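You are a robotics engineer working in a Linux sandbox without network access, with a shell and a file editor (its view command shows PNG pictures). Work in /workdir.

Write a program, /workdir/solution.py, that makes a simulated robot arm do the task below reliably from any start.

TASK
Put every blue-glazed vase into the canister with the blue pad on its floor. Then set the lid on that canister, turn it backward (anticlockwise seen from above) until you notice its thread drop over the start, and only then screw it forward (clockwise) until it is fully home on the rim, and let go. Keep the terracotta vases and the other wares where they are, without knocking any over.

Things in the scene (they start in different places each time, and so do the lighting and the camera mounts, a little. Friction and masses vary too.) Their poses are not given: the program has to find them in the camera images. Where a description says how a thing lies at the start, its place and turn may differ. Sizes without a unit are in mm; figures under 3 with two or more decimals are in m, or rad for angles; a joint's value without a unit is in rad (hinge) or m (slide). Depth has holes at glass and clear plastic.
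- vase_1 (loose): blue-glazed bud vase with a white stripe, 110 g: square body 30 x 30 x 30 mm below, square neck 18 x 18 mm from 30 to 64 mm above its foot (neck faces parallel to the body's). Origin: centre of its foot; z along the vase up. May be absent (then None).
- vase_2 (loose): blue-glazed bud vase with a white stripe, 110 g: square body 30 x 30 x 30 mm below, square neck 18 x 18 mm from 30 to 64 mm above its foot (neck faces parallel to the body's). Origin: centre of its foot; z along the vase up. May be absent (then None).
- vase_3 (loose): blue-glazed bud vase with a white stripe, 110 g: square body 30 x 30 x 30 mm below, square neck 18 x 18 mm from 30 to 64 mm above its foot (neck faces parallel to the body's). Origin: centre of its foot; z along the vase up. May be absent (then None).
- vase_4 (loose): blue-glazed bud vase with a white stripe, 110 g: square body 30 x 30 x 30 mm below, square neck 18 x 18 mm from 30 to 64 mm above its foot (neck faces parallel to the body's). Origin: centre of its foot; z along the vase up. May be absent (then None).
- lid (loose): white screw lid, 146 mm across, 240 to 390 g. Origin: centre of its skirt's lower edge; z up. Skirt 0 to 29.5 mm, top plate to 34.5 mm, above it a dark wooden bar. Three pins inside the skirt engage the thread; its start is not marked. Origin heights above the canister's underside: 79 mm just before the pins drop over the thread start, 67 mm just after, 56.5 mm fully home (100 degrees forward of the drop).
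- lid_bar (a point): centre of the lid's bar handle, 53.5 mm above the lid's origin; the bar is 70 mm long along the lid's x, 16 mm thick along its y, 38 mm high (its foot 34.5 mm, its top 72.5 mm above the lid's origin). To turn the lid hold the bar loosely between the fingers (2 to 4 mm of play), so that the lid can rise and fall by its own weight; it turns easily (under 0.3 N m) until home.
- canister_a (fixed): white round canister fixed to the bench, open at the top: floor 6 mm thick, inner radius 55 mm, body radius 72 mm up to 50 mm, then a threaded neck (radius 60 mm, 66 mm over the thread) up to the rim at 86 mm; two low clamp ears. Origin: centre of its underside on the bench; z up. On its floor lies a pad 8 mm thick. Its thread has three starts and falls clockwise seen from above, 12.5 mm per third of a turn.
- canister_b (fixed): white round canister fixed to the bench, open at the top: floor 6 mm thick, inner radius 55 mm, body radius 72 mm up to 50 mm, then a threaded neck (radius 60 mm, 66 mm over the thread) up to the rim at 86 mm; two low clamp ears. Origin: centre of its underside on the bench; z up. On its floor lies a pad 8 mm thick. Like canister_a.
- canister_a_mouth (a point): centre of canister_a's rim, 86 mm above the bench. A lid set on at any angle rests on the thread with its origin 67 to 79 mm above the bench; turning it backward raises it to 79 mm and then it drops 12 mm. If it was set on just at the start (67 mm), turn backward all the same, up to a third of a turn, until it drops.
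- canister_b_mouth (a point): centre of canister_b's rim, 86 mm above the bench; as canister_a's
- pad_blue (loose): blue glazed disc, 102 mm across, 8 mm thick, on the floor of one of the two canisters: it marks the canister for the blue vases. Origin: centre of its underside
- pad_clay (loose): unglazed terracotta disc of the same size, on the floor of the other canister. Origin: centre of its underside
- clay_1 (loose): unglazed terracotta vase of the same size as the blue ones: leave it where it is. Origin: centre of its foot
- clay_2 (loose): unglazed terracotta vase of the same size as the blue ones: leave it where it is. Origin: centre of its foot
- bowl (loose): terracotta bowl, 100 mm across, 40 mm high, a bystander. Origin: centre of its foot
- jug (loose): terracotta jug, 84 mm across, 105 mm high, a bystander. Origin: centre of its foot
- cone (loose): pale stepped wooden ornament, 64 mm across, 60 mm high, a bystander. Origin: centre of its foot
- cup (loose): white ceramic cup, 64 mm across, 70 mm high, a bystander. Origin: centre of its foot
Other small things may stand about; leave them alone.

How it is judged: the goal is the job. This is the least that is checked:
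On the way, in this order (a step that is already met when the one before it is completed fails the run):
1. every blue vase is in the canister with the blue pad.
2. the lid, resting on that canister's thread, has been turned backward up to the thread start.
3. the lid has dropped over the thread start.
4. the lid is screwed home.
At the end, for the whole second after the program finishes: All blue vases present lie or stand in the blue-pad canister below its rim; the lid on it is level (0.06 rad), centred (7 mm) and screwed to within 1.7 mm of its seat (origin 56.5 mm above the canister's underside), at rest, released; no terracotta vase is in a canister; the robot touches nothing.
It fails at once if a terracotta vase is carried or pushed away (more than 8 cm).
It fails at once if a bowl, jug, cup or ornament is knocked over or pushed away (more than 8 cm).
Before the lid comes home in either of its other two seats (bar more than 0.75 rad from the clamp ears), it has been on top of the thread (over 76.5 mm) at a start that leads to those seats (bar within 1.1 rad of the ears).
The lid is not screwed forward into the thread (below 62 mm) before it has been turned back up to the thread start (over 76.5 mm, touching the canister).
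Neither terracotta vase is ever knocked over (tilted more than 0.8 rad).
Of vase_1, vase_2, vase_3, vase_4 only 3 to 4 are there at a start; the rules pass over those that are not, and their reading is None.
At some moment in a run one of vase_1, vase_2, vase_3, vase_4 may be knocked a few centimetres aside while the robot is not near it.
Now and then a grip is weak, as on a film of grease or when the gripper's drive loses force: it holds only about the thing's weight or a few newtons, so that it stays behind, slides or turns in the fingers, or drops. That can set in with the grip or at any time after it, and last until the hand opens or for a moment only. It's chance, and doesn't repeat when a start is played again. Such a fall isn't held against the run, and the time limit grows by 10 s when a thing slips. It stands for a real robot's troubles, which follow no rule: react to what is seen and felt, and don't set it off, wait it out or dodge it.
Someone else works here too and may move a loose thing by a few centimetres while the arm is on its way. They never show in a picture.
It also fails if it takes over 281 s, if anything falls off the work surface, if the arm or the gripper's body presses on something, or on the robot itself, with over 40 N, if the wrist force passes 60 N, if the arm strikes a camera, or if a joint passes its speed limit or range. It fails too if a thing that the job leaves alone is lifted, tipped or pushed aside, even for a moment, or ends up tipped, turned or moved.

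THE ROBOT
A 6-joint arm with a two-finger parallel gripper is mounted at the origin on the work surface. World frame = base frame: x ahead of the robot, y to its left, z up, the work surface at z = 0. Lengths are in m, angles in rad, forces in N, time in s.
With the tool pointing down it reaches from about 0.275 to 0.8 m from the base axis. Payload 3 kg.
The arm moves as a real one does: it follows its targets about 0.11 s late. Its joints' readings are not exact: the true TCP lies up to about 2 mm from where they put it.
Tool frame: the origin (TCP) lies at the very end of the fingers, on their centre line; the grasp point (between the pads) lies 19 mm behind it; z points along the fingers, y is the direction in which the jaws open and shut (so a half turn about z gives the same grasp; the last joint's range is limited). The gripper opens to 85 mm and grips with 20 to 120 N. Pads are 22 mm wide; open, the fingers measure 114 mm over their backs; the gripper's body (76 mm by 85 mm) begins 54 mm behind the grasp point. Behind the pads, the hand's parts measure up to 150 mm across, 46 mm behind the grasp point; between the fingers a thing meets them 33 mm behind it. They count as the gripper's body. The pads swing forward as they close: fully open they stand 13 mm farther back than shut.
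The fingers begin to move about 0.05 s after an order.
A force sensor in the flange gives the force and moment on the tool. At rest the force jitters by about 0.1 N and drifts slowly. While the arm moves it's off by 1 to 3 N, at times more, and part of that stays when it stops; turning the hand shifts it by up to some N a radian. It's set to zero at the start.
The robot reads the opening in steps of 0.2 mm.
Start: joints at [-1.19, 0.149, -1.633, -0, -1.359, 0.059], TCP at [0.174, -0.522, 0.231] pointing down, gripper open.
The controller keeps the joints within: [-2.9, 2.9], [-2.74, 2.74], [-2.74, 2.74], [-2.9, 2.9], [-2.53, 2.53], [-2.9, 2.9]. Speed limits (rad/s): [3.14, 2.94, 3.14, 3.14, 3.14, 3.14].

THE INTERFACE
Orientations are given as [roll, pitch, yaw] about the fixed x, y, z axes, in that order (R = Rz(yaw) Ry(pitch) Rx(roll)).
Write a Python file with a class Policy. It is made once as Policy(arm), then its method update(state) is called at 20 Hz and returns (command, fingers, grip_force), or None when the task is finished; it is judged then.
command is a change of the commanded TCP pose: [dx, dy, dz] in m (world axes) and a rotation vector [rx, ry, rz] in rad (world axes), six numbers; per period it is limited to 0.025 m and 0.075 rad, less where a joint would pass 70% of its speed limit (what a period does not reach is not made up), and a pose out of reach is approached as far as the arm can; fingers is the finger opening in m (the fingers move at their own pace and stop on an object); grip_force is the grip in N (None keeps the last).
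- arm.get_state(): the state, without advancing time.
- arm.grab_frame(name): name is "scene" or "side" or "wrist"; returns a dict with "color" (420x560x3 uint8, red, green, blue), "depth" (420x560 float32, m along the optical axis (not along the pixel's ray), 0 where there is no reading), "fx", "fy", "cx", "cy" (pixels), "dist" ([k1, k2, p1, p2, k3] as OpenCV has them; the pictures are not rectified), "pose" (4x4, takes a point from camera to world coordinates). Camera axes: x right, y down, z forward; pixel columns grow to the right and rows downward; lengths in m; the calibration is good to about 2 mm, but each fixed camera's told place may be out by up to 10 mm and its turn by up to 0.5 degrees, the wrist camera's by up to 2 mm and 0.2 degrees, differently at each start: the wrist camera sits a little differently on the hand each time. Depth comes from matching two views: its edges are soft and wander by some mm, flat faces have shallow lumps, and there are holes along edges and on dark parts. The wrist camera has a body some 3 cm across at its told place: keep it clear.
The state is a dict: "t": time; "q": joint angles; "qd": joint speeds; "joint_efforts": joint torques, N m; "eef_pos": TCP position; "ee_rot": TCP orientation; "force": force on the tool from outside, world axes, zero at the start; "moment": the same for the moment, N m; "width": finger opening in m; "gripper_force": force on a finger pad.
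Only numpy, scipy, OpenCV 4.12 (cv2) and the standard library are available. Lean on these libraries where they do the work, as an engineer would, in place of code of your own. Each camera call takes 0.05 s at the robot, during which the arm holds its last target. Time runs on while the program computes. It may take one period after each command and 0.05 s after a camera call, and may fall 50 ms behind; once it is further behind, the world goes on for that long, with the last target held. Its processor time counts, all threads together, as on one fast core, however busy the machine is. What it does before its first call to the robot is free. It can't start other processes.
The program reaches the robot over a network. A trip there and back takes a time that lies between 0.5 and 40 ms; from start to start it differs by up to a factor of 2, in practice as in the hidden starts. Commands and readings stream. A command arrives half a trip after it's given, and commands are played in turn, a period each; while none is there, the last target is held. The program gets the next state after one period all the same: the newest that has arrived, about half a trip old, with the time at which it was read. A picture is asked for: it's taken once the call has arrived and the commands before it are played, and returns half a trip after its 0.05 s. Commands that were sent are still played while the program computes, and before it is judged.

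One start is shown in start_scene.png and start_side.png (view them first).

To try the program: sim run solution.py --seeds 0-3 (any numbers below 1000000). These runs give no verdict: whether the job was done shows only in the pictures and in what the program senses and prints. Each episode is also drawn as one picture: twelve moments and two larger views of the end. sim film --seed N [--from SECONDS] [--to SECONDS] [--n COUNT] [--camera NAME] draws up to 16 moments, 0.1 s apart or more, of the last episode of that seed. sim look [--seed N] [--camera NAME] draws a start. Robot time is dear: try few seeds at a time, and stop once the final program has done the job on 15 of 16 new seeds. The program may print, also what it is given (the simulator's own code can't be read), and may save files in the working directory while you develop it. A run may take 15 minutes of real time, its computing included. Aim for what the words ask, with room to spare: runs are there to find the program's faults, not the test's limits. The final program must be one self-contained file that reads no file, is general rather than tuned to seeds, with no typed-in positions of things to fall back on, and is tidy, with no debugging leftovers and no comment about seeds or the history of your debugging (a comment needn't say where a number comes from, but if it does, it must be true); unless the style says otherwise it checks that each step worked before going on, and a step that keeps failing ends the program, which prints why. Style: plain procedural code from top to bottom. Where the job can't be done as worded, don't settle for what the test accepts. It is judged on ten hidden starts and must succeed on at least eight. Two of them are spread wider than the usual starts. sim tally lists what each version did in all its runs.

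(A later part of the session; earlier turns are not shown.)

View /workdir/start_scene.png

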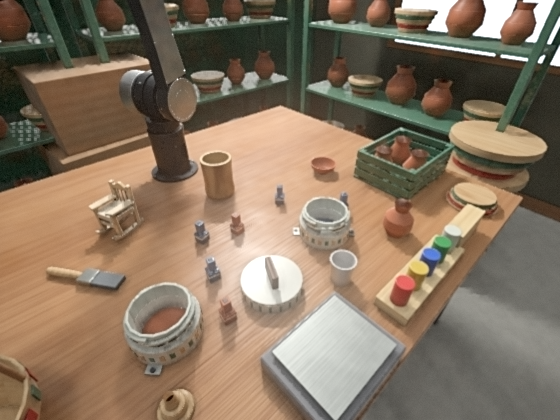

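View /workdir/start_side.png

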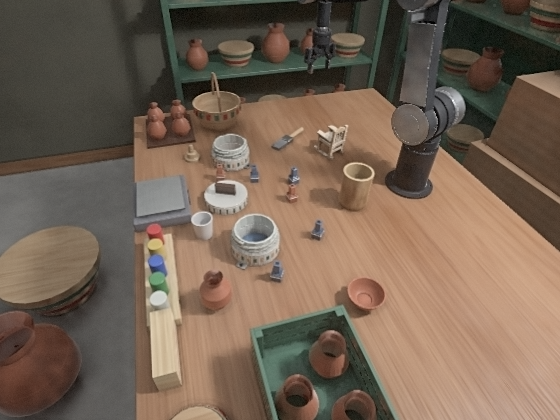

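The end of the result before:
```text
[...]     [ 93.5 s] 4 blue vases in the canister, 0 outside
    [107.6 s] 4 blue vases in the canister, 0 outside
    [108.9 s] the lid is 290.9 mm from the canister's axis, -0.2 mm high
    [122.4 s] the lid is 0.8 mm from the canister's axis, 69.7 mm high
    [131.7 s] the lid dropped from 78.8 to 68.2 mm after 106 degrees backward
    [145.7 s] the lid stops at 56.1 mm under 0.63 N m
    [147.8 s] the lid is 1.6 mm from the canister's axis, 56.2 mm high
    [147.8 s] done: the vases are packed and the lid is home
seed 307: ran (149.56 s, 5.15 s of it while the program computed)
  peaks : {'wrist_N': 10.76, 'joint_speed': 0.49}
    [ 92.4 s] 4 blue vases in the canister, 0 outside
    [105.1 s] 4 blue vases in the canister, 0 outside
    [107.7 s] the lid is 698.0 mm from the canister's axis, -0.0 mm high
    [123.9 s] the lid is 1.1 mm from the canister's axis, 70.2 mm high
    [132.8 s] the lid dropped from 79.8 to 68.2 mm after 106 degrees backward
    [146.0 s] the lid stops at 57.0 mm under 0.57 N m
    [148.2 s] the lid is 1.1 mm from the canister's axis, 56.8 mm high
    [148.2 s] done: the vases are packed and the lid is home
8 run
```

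```bash
cd /workdir && md5sum solution.py && sim run solution.py --seeds 308-315 > r2.txt 2>&1; grep -v "blue vases in the canister, [1234] outside\|picture\|printed" r2.txt; ls pics | grep "_3[01]"
```

```text
9648a49dd6316bcfadcd41f9e1c598f4  solution.py
seed 308: ran (137.56 s, 2.71 s of it while the program computed)
  peaks (forces smoothed over 0.04 s; joint_speed as a share of its limit): {'wrist_N': 9.92, 'joint_speed': 0.48}; upsets: ['vase_1 was moved 21 mm at 41.6 s', 'vase_2 knocked at 57.7 s']
    [ 80.6 s] 3 blue vases in the canister, 0 outside
    [ 93.4 s] 3 blue vases in the canister, 0 outside
    [ 96.4 s] the lid is 756.5 mm from the canister's axis, 0.2 mm high
    [111.5 s] the lid is 0.3 mm from the canister's axis, 70.0 mm high
    [120.7 s] the lid dropped from 80.0 to 68.2 mm after 109 degrees backward
    [134.0 s] the lid stops at 57.2 mm under 0.51 N m
    [136.2 s] the lid is 1.0 mm from the canister's axis, 56.9 mm high
    [136.2 s] done: the vases are packed and the lid is home
seed 309: ran (127.09 s, 5.12 s of it while the program computed)
  peaks (forces smoothed over 0.04 s; joint_speed as a share of its limit): {'wrist_N': 11.13, 'joint_speed': 0.48}; upsets: ['vase_1 knocked at 53.9 s']
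    [ 72.6 s] 3 blue vases in the canister, 0 outside
    [ 86.9 s] 3 blue vases in the canister, 0 outside
    [ 88.6 s] the lid is 437.7 mm from the canister's axis, -0.1 mm high
    [102.5 s] the lid is 0.3 mm from the canister's axis, 73.3 mm high
    [110.1 s] the lid dropped from 78.9 to 67.1 mm after 72 degrees backward
    [123.5 s] the lid stops at 56.1 mm under 0.58 N m
    [125.7 s] the lid is 1.0 mm from the canister's axis, 56.3 mm high
    [125.7 s] done: the vases are packed and the lid is home
seed 310: ran (149.09 s, 4.23 s of it while the program computed)
  peaks (forces smoothed over 0.04 s; joint_speed as a share of its limit): {'wrist_N': 13.18, 'joint_speed': 0.45}
    [ 96.6 s] 4 blue vases in the canister, 0 outside
    [109.6 s] 4 blue vases in the canister, 0 outside
    [112.2 s] the lid is 624.6 mm from the canister's axis, 0.1 mm high
    [126.9 s] the lid is 0.2 mm from the canister's axis, 76.6 mm high
    [132.3 s] the lid dropped from 79.3 to 68.6 mm after 40 degrees backward
    [145.5 s] the lid stops at 56.6 mm under 0.59 N m
    [147.7 s] the lid is 1.4 mm from the canister's axis, 56.4 mm high
    [147.7 s] done: the vases are packed and the lid is home
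seed 311: ran (132.47 s, 3.58 s of it while the program computed)
  peaks (forces smoothed over 0.04 s; joint_speed as a share of its limit): {'wrist_N': 11.92, 'joint_speed': 0.48}; upsets: ['vase_2 knocked at 35.1 s']
    [ 75.8 s] 3 blue vases in the canister, 0 outside
    [ 88.8 s] 3 blue vases in the canister, 0 outside
    [ 91.1 s] the lid is 561.9 mm from the canister's axis, 0.1 mm high
    [106.1 s] the lid is 0.3 mm from the canister's axis, 69.4 mm high
    [115.3 s] the lid dropped from 79.5 to 68.0 mm after 112 degrees backward
    [128.9 s] the lid stops at 56.8 mm under 0.74 N m
    [131.1 s] the lid is 0.4 mm from the canister's axis, 56.7 mm high
    [131.1 s] done: the vases are packed and the lid is home
seed 312: ran (150.96 s, 5.83 s of it while the program computed)
  peaks (forces smoothed over 0.04 s; joint_speed as a share of its limit): {'wrist_N': 12.62, 'joint_speed': 0.51}; upsets: ['vase_1 was moved 31 mm at 19.4 s', 'vase_2 knocked at 20.7 s']
    [ 93.8 s] 4 blue vases in the canister, 0 outside
    [107.9 s] 4 blue vases in the canister, 0 outside
    [110.0 s] the lid is 526.7 mm from the canister's axis, -0.1 mm high
    [124.5 s] the lid is 1.3 mm from the canister's axis, 69.7 mm high
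    [133.9 s] the lid dropped from 79.1 to 67.4 mm after 106 degrees backward
    [147.4 s] the lid stops at 56.5 mm under 0.73 N m
    [149.6 s] the lid is 0.6 mm from the canister's axis, 56.4 mm high
    [149.6 s] done: the vases are packed and the lid is home
seed 313: ran (151.12 s, 6.12 s of it while the program computed)
  peaks (forces smoothed over 0.04 s; joint_speed as a share of its limit): {'wrist_N': 11.67, 'joint_speed': 0.46}; upsets: ['vase_4 knocked at 56.6 s', 'vase_1 was moved 16 mm at 77.3 s']
    [ 95.6 s] 4 blue vases in the canister, 0 outside
    [108.9 s] 4 blue vases in the canister, 0 outside
    [110.5 s] the lid is 362.9 mm from the canister's axis, 0.1 mm high
    [124.3 s] the lid is 0.3 mm from the canister's axis, 67.7 mm high
    [134.3 s] the lid dropped from 79.5 to 71.0 mm after 126 degrees backward
    [147.6 s] the lid stops at 56.7 mm under 0.65 N m
    [149.8 s] the lid is 0.0 mm from the canister's axis, 56.7 mm high
    [149.8 s] done: the vases are packed and the lid is home
seed 314: ran (134.83 s, 4.86 s of it while the program computed)
  peaks (forces smoothed over 0.04 s; joint_speed as a share of its limit): {'wrist_N': 11.86, 'joint_speed': 0.48}; upsets: ['vase_1 was moved 18 mm at 40.8 s', 'vase_2 knocked at 47.7 s']
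    [ 25.2 s] the vase stayed behind
    [ 81.2 s] 3 blue vases in the canister, 0 outside
    [ 94.2 s] 3 blue vases in the canister, 0 outside
    [ 95.5 s] the lid is 227.3 mm from the canister's axis, -0.1 mm high
    [109.1 s] the lid is 0.5 mm from the canister's axis, 70.6 mm high
    [117.6 s] the lid dropped from 78.9 to 67.5 mm after 97 degrees backward
    [131.3 s] the lid stops at 56.3 mm under 0.52 N m
    [133.5 s] the lid is 0.7 mm from the canister's axis, 56.4 mm high
    [133.5 s] done: the vases are packed and the lid is home
seed 315: ran (152.72 s, 6.81 s of it while the program computed)
  peaks (forces smoothed over 0.04 s; joint_speed as a share of its limit): {'wrist_N': 10.02, 'joint_speed': 0.51}; upsets: ['vase_3 knocked at 58.1 s']
    [ 94.2 s] 4 blue vases in the canister, 0 outside
    [107.7 s] 4 blue vases in the canister, 0 outside
    [110.0 s] the lid is 535.3 mm from the canister's axis, 0.1 mm high
    [125.4 s] the lid is 0.0 mm from the canister's axis, 67.7 mm high
    [135.4 s] the lid dropped from 79.4 to 67.6 mm after 126 degrees backward
    [149.2 s] the lid stops at 56.5 mm under 0.61 N m
    [151.4 s] the lid is 0.8 mm from the canister's axis, 56.6 mm high
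    [151.4 s] done: the vases are packed and the lid is home
8 run
film_56_300.png
film_56_301.png
film_56_302.png
film_56_303.png
film_56_304.png
film_56_305.png
film_56_306.png
film_56_307.png
film_64_308.png
film_64_309.png
film_64_310.png
film_64_311.png
film_64_312.png
film_64_313.png
film_64_314.png
film_64_315.png
```

```bash
cd /workdir && python3 -c "
import cv2,glob,numpy as np
fs=sorted(glob.glob('pics/film_*_3[01]?.png'),key=lambda f:f[-7:])
ims=[]
for f in fs:
    i=cv2.imread(f)[675:].copy()
    cv2.putText(i,f[-7:-4],(10,60),0,1.2,(0,0,255),3); ims.append(i)
print(ims[0].shape)
for k in range(4):
    cv2.imwrite(f'/tmp/end{k}.png',np.vstack(ims[4*k:4*k+4]))
"; sim tally | tail -30
```

View /tmp/end0.png

```text
(450, 1200, 3)
versions 1-9: 16 runs
version 10, dev.py: 4 runs, on seeds 6-9; peak wrist force 11 N, highest fall 3 mm, largest shift of a thing to be left alone 0 mm
version 11, devi.py: 1 runs, on seeds 8; peak wrist force 14 N, highest fall 87 mm, largest shift of a thing to be left alone 0 mm
version 12, devi.py: 1 runs, on seeds 6; peak wrist force 10 N, highest fall 99 mm, largest shift of a thing to be left alone 0 mm
version 13, devi.py: 1 runs, on seeds 6; peak wrist force 9 N, highest fall 78 mm, largest shift of a thing to be left alone 0 mm
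version 14, devi.py: 1 runs, on seeds 10; peak wrist force 9 N, highest fall 77 mm, largest shift of a thing to be left alone 0 mm
version 15, solution.py: 10 runs, on seeds 100-109; peak wrist force 38 N, highest fall 6 mm, largest shift of a thing to be left alone 0 mm
version 16, dev.py: 2 runs, on seeds 108-109; peak wrist force 50 N, highest fall 6 mm, largest shift of a thing to be left alone 0 mm
version 17, dev.py: 2 runs, on seeds 108-109; peak wrist force 14 N, highest fall 2 mm, largest shift of a thing to be left alone 0 mm
version 18, devm.py: 1 runs, on seeds 104; peak wrist force 12 N, highest fall 1 mm, largest shift of a thing to be left alone 0 mm
version 19, solution.py: 8 runs, on seeds 200-207; peak wrist force 13 N, highest fall 4 mm, largest shift of a thing to be left alone 0 mm
version 20, dev.py: 1 runs, on seeds 201; peak wrist force 13 N, highest fall 0 mm, largest shift of a thing to be left alone 0 mm
version 21, solution.py as it stands: 16 runs, on seeds 300-315; peak wrist force 13 N, highest fall 3 mm, largest shift of a thing to be left alone 0 mm
```

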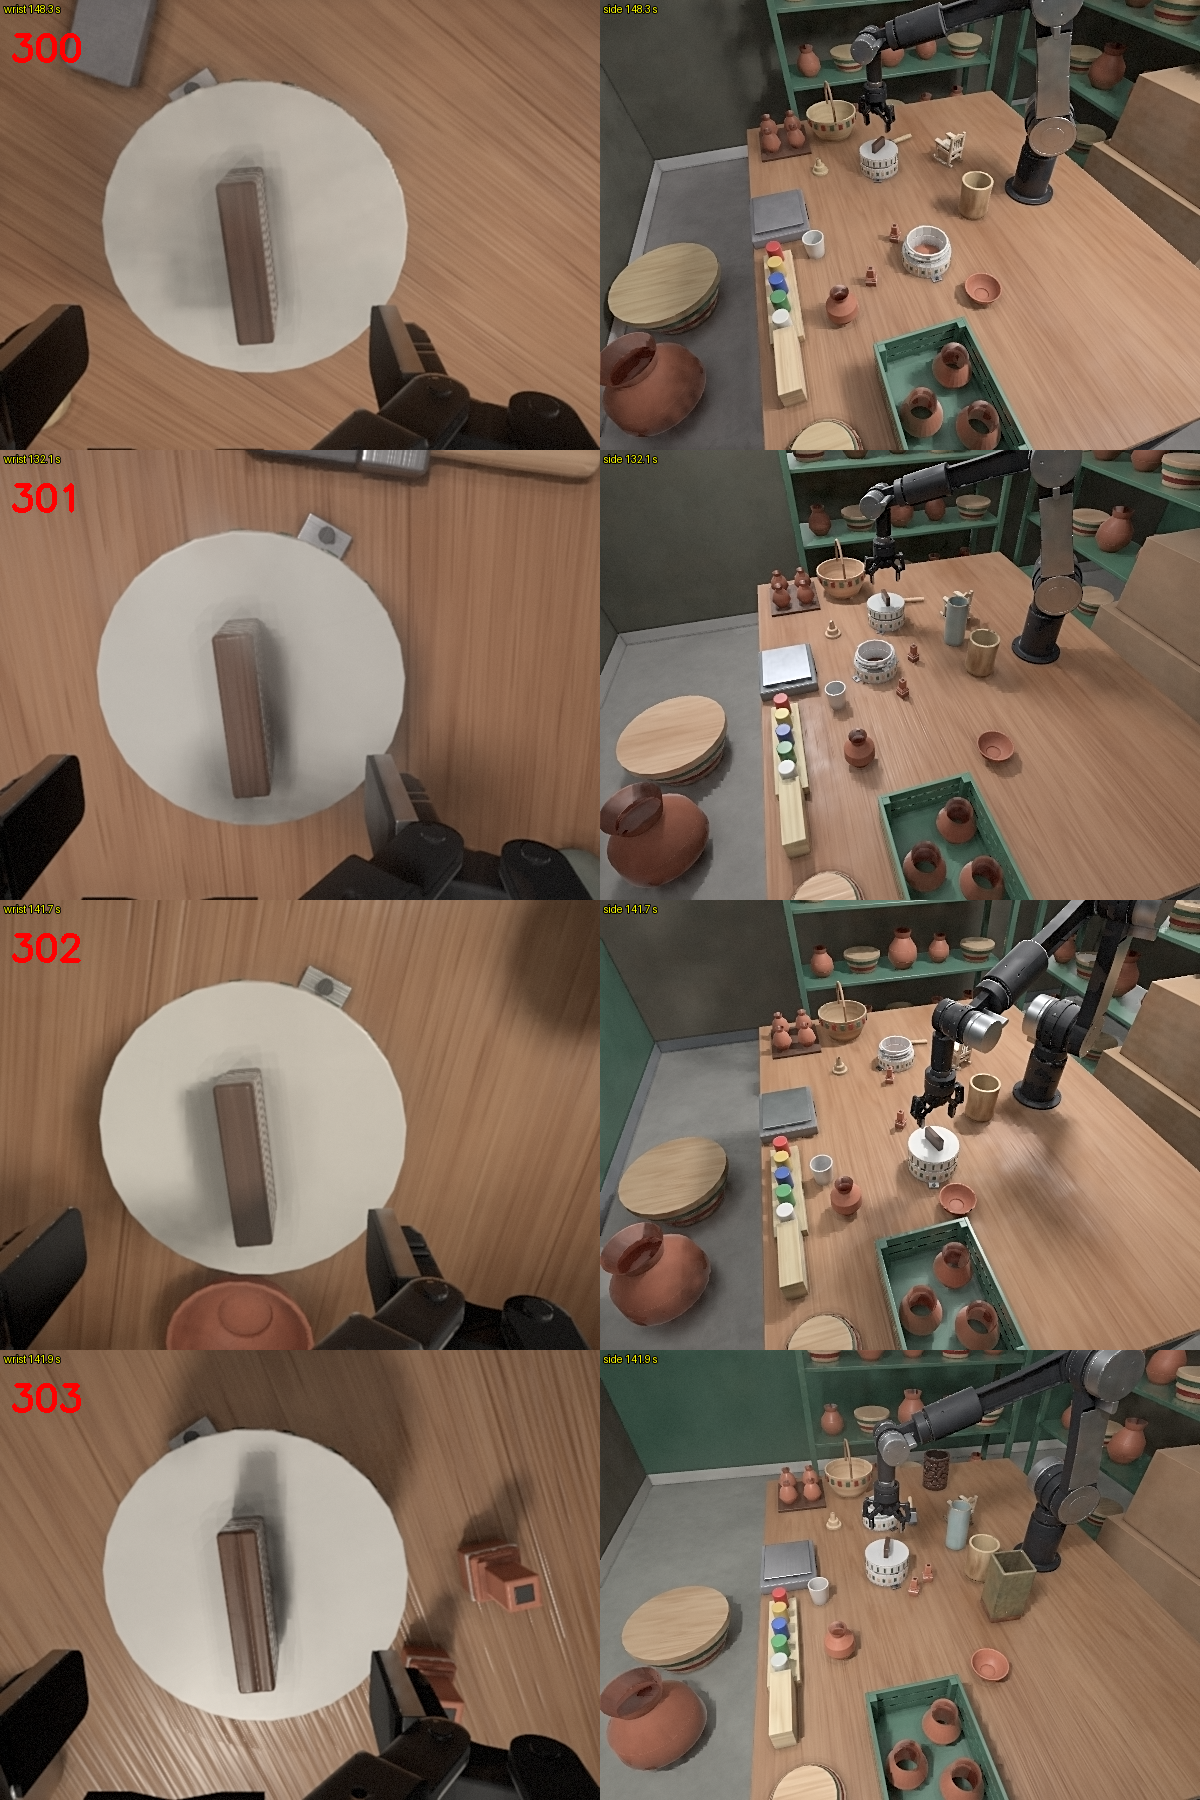

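View /tmp/end1.png

View /tmp/end2.png

View /tmp/end3.png

```bash
cd /workdir && sim tally | head -5; md5sum solution.py; grep -h "upsets\|stayed\|slid\|slip" r1.txt r2.txt; grep -n "open(\|seed\|imwrite\|np.save\|^import\|^from" solution.py
```

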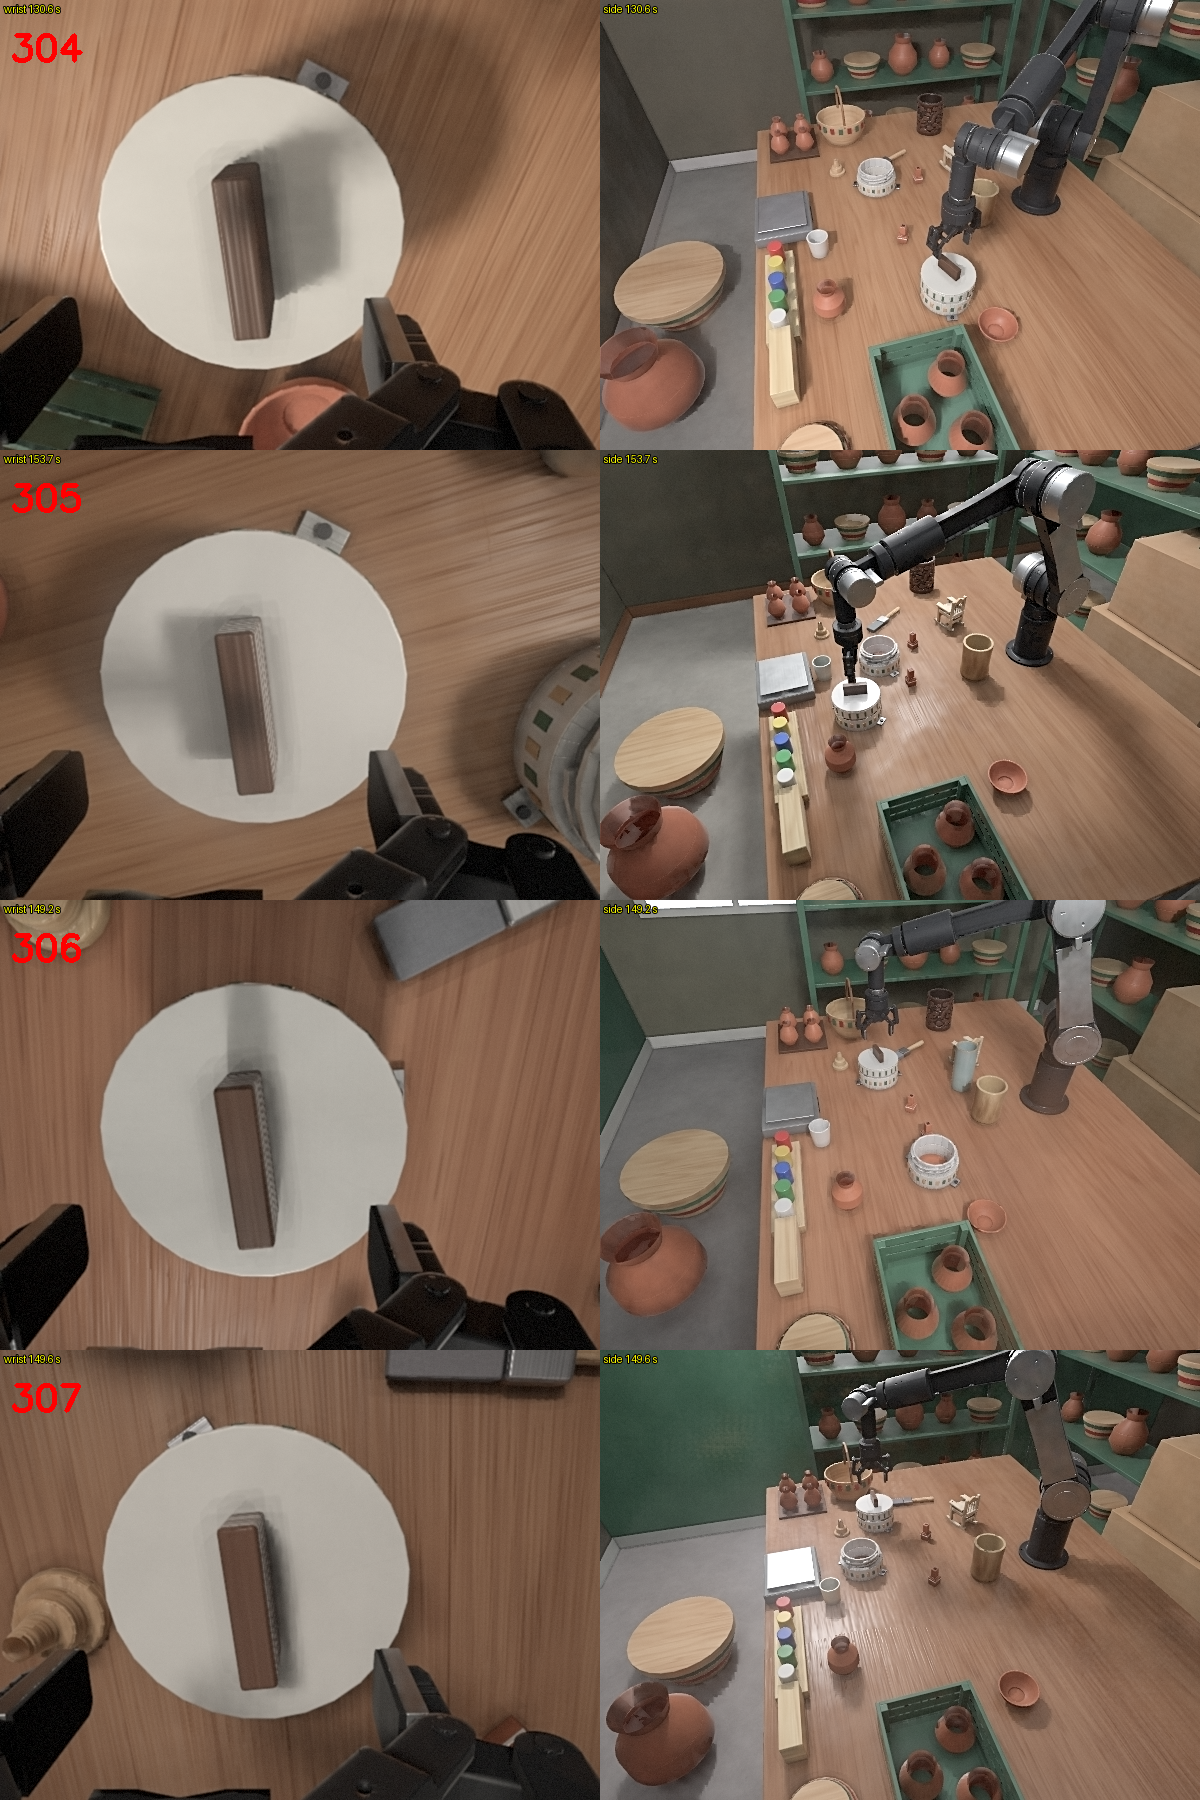

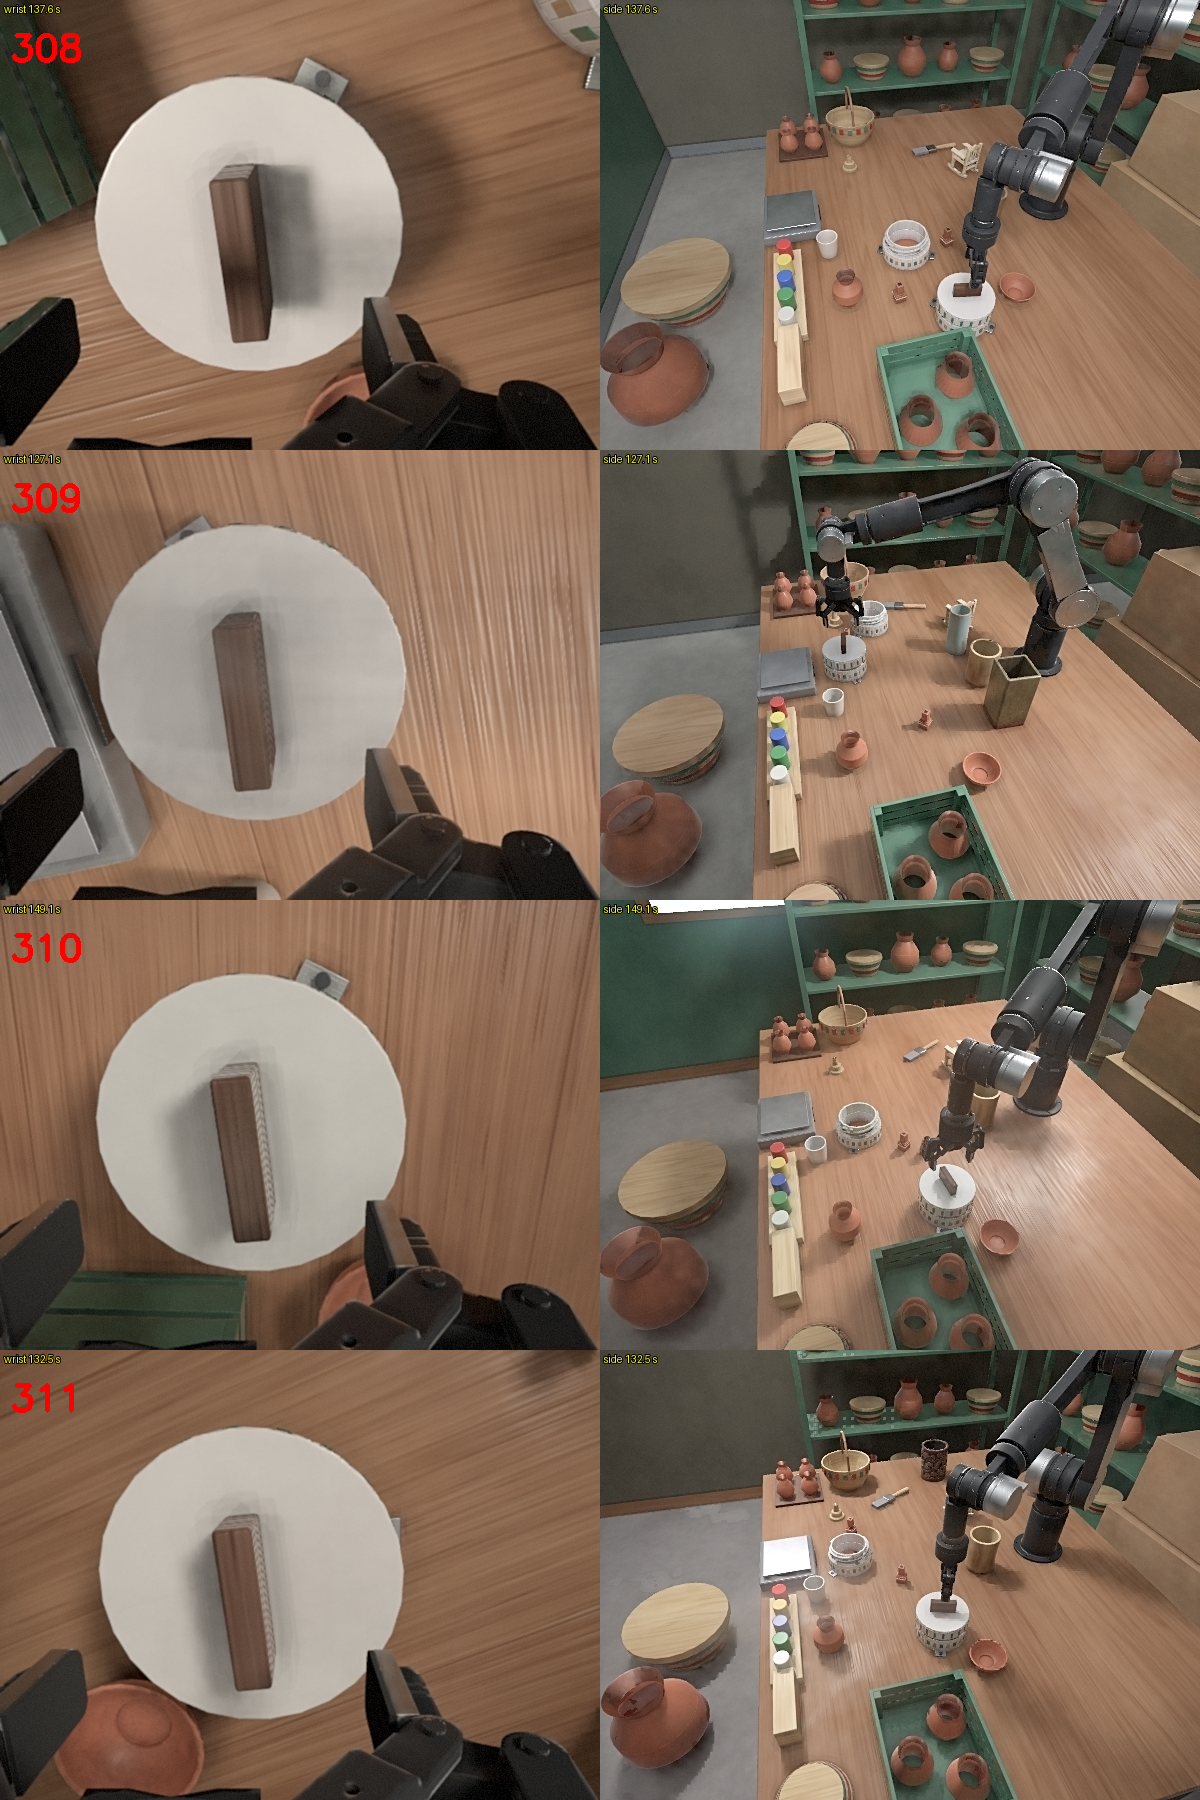

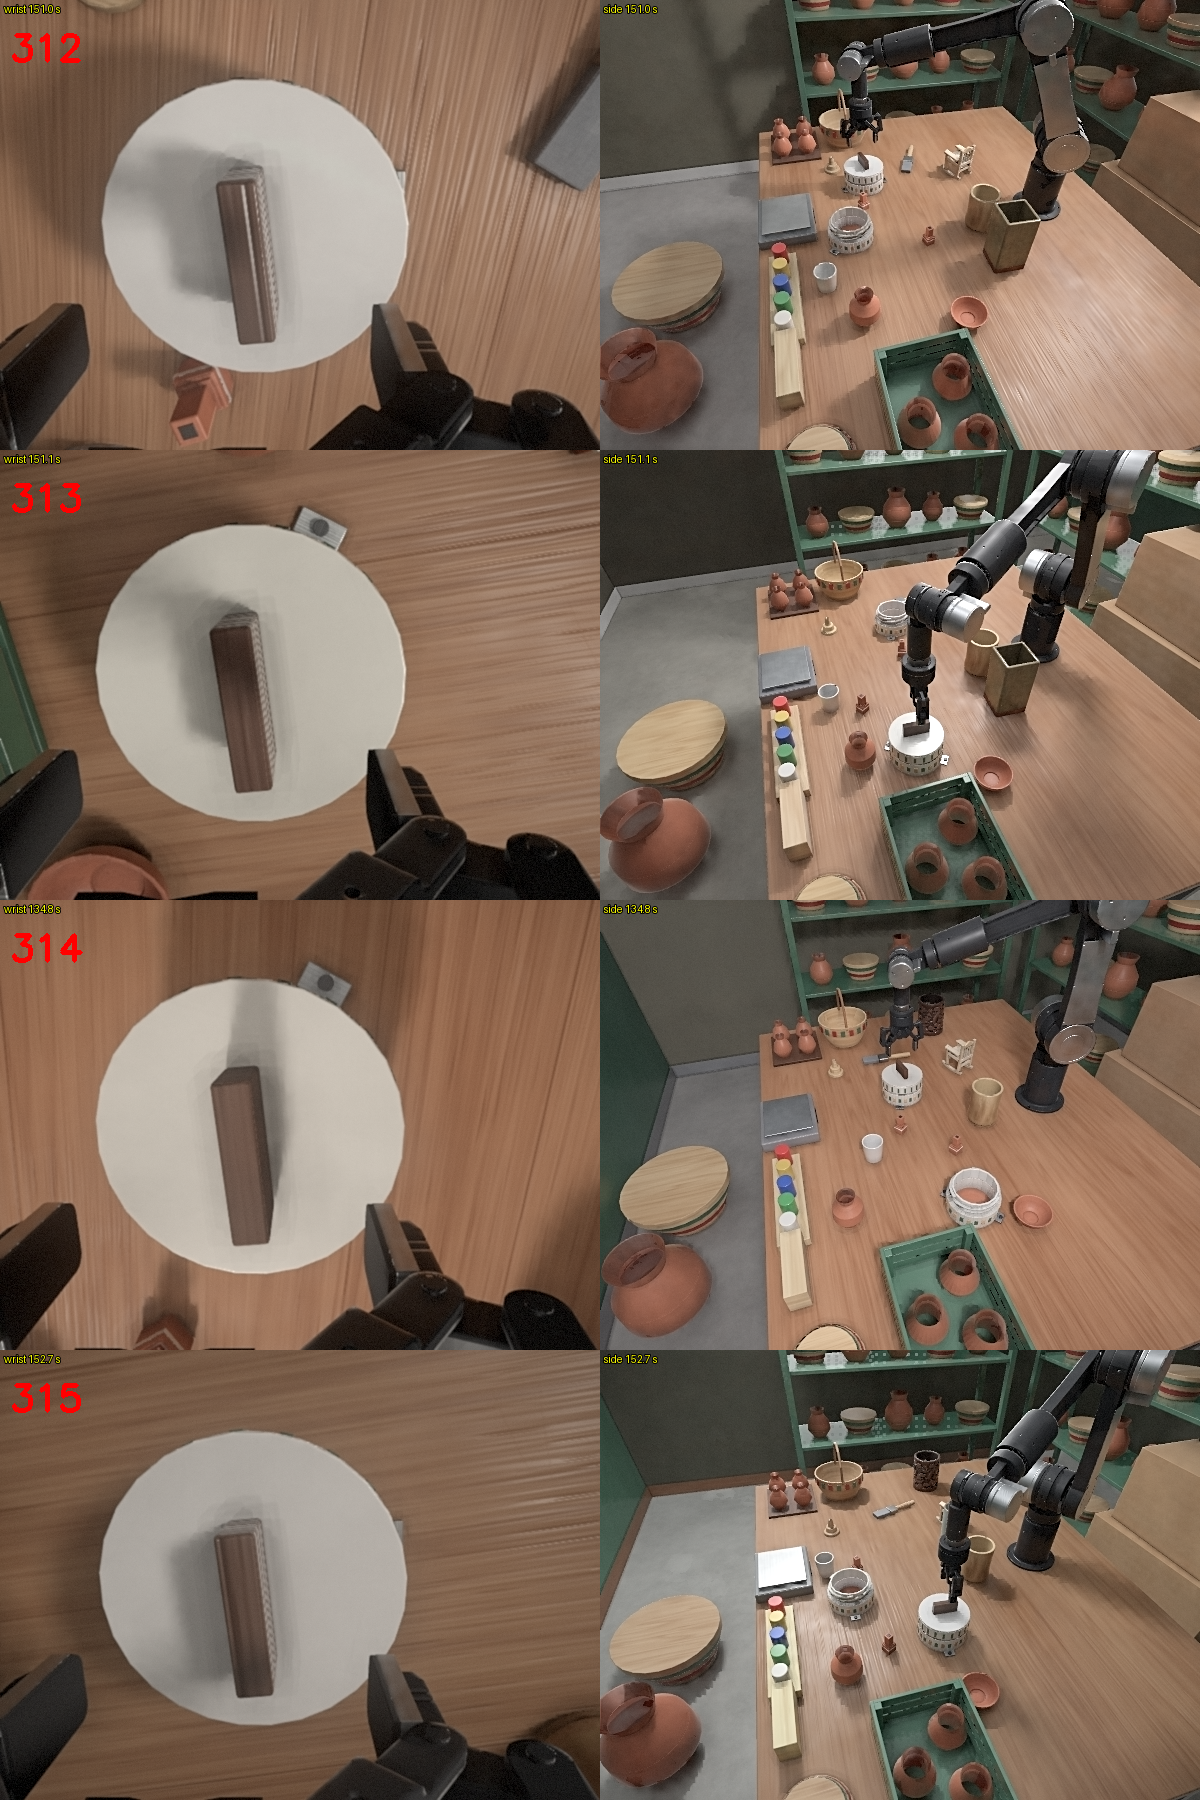

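```text
versions 1-9: 16 runs
version 10, dev.py: 4 runs, on seeds 6-9; peak wrist force 11 N, highest fall 3 mm, largest shift of a thing to be left alone 0 mm
version 11, devi.py: 1 runs, on seeds 8; peak wrist force 14 N, highest fall 87 mm, largest shift of a thing to be left alone 0 mm
version 12, devi.py: 1 runs, on seeds 6; peak wrist force 10 N, highest fall 99 mm, largest shift of a thing to be left alone 0 mm
version 13, devi.py: 1 runs, on seeds 6; peak wrist force 9 N, highest fall 78 mm, largest shift of a thing to be left alone 0 mm
9648a49dd6316bcfadcd41f9e1c598f4  solution.py
  peaks (forces smoothed over 0.04 s; joint_speed as a share of its limit): {'wrist_N': 8.84, 'joint_speed': 0.51}; upsets: ['vase_1 was moved 15 mm at 19.0 s']
    [110.9 s] the lid stayed behind
  peaks (forces smoothed over 0.04 s; joint_speed as a share of its limit): {'wrist_N': 11.21, 'joint_speed': 0.48}; upsets: ['vase_1 was moved 23 mm at 37.3 s']
  peaks (forces smoothed over 0.04 s; joint_speed as a share of its limit): {'wrist_N': 10.3, 'joint_speed': 0.51}; upsets: ['vase_1 was moved 35 mm at 14.0 s']
  peaks (forces smoothed over 0.04 s; joint_speed as a share of its limit): {'wrist_N': 9.19, 'joint_speed': 0.5}; upsets: ['vase_4 knocked at 71.6 s']
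  peaks (forces smoothed over 0.04 s; joint_speed as a share of its limit): {'wrist_N': 10.51, 'joint_speed': 0.45}; upsets: ['vase_1 was moved 32 mm at 13.7 s', 'vase_2 knocked at 18.1 s']
  peaks (forces smoothed over 0.04 s; joint_speed as a share of its limit): {'wrist_N': 9.31, 'joint_speed': 0.51}; upsets: ['vase_1 was moved 31 mm at 19.2 s']
  peaks (forces smoothed over 0.04 s; joint_speed as a share of its limit): {'wrist_N': 9.92, 'joint_speed': 0.48}; upsets: ['vase_1 was moved 21 mm at 41.6 s', 'vase_2 knocked at 57.7 s']
  peaks (forces smoothed over 0.04 s; joint_speed as a share of its limit): {'wrist_N': 11.13, 'joint_speed': 0.48}; upsets: ['vase_1 knocked at 53.9 s']
  peaks (forces smoothed over 0.04 s; joint_speed as a share of its limit): {'wrist_N': 11.92, 'joint_speed': 0.48}; upsets: ['vase_2 knocked at 35.1 s']
  peaks (forces smoothed over 0.04 s; joint_speed as a share of its limit): {'wrist_N': 12.62, 'joint_speed': 0.51}; upsets: ['vase_1 was moved 31 mm at 19.4 s', 'vase_2 knocked at 20.7 s']
  peaks (forces smoothed over 0.04 s; joint_speed as a share of its limit): {'wrist_N': 11.67, 'joint_speed': 0.46}; upsets: ['vase_4 knocked at 56.6 s', 'vase_1 was moved 16 mm at 77.3 s']
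  peaks (forces smoothed over 0.04 s; joint_speed as a share of its limit): {'wrist_N': 11.86, 'joint_speed': 0.48}; upsets: ['vase_1 was moved 18 mm at 40.8 s', 'vase_2 knocked at 47.7 s']
    [ 25.2 s] the vase stayed behind
  peaks (forces smoothed over 0.04 s; joint_speed as a share of its limit): {'wrist_N': 10.02, 'joint_speed': 0.51}; upsets: ['vase_3 knocked at 58.1 s']
7:from itertools import product
8:from types import SimpleNamespace
10:import cv2
11:import numpy as np
12:from scipy import ndimage
13:from scipy.optimize import least_squares
14:from scipy.spatial.transform import Rotation
557:            seed = cluster[np.argmax(cluster[:, 2])]
558:            if radial(seed, canister) < INNER_RADIUS and seed[2] < RIM - 0.001:
560:            close = np.linalg.norm(cluster - seed, axis=1) < 0.075
```

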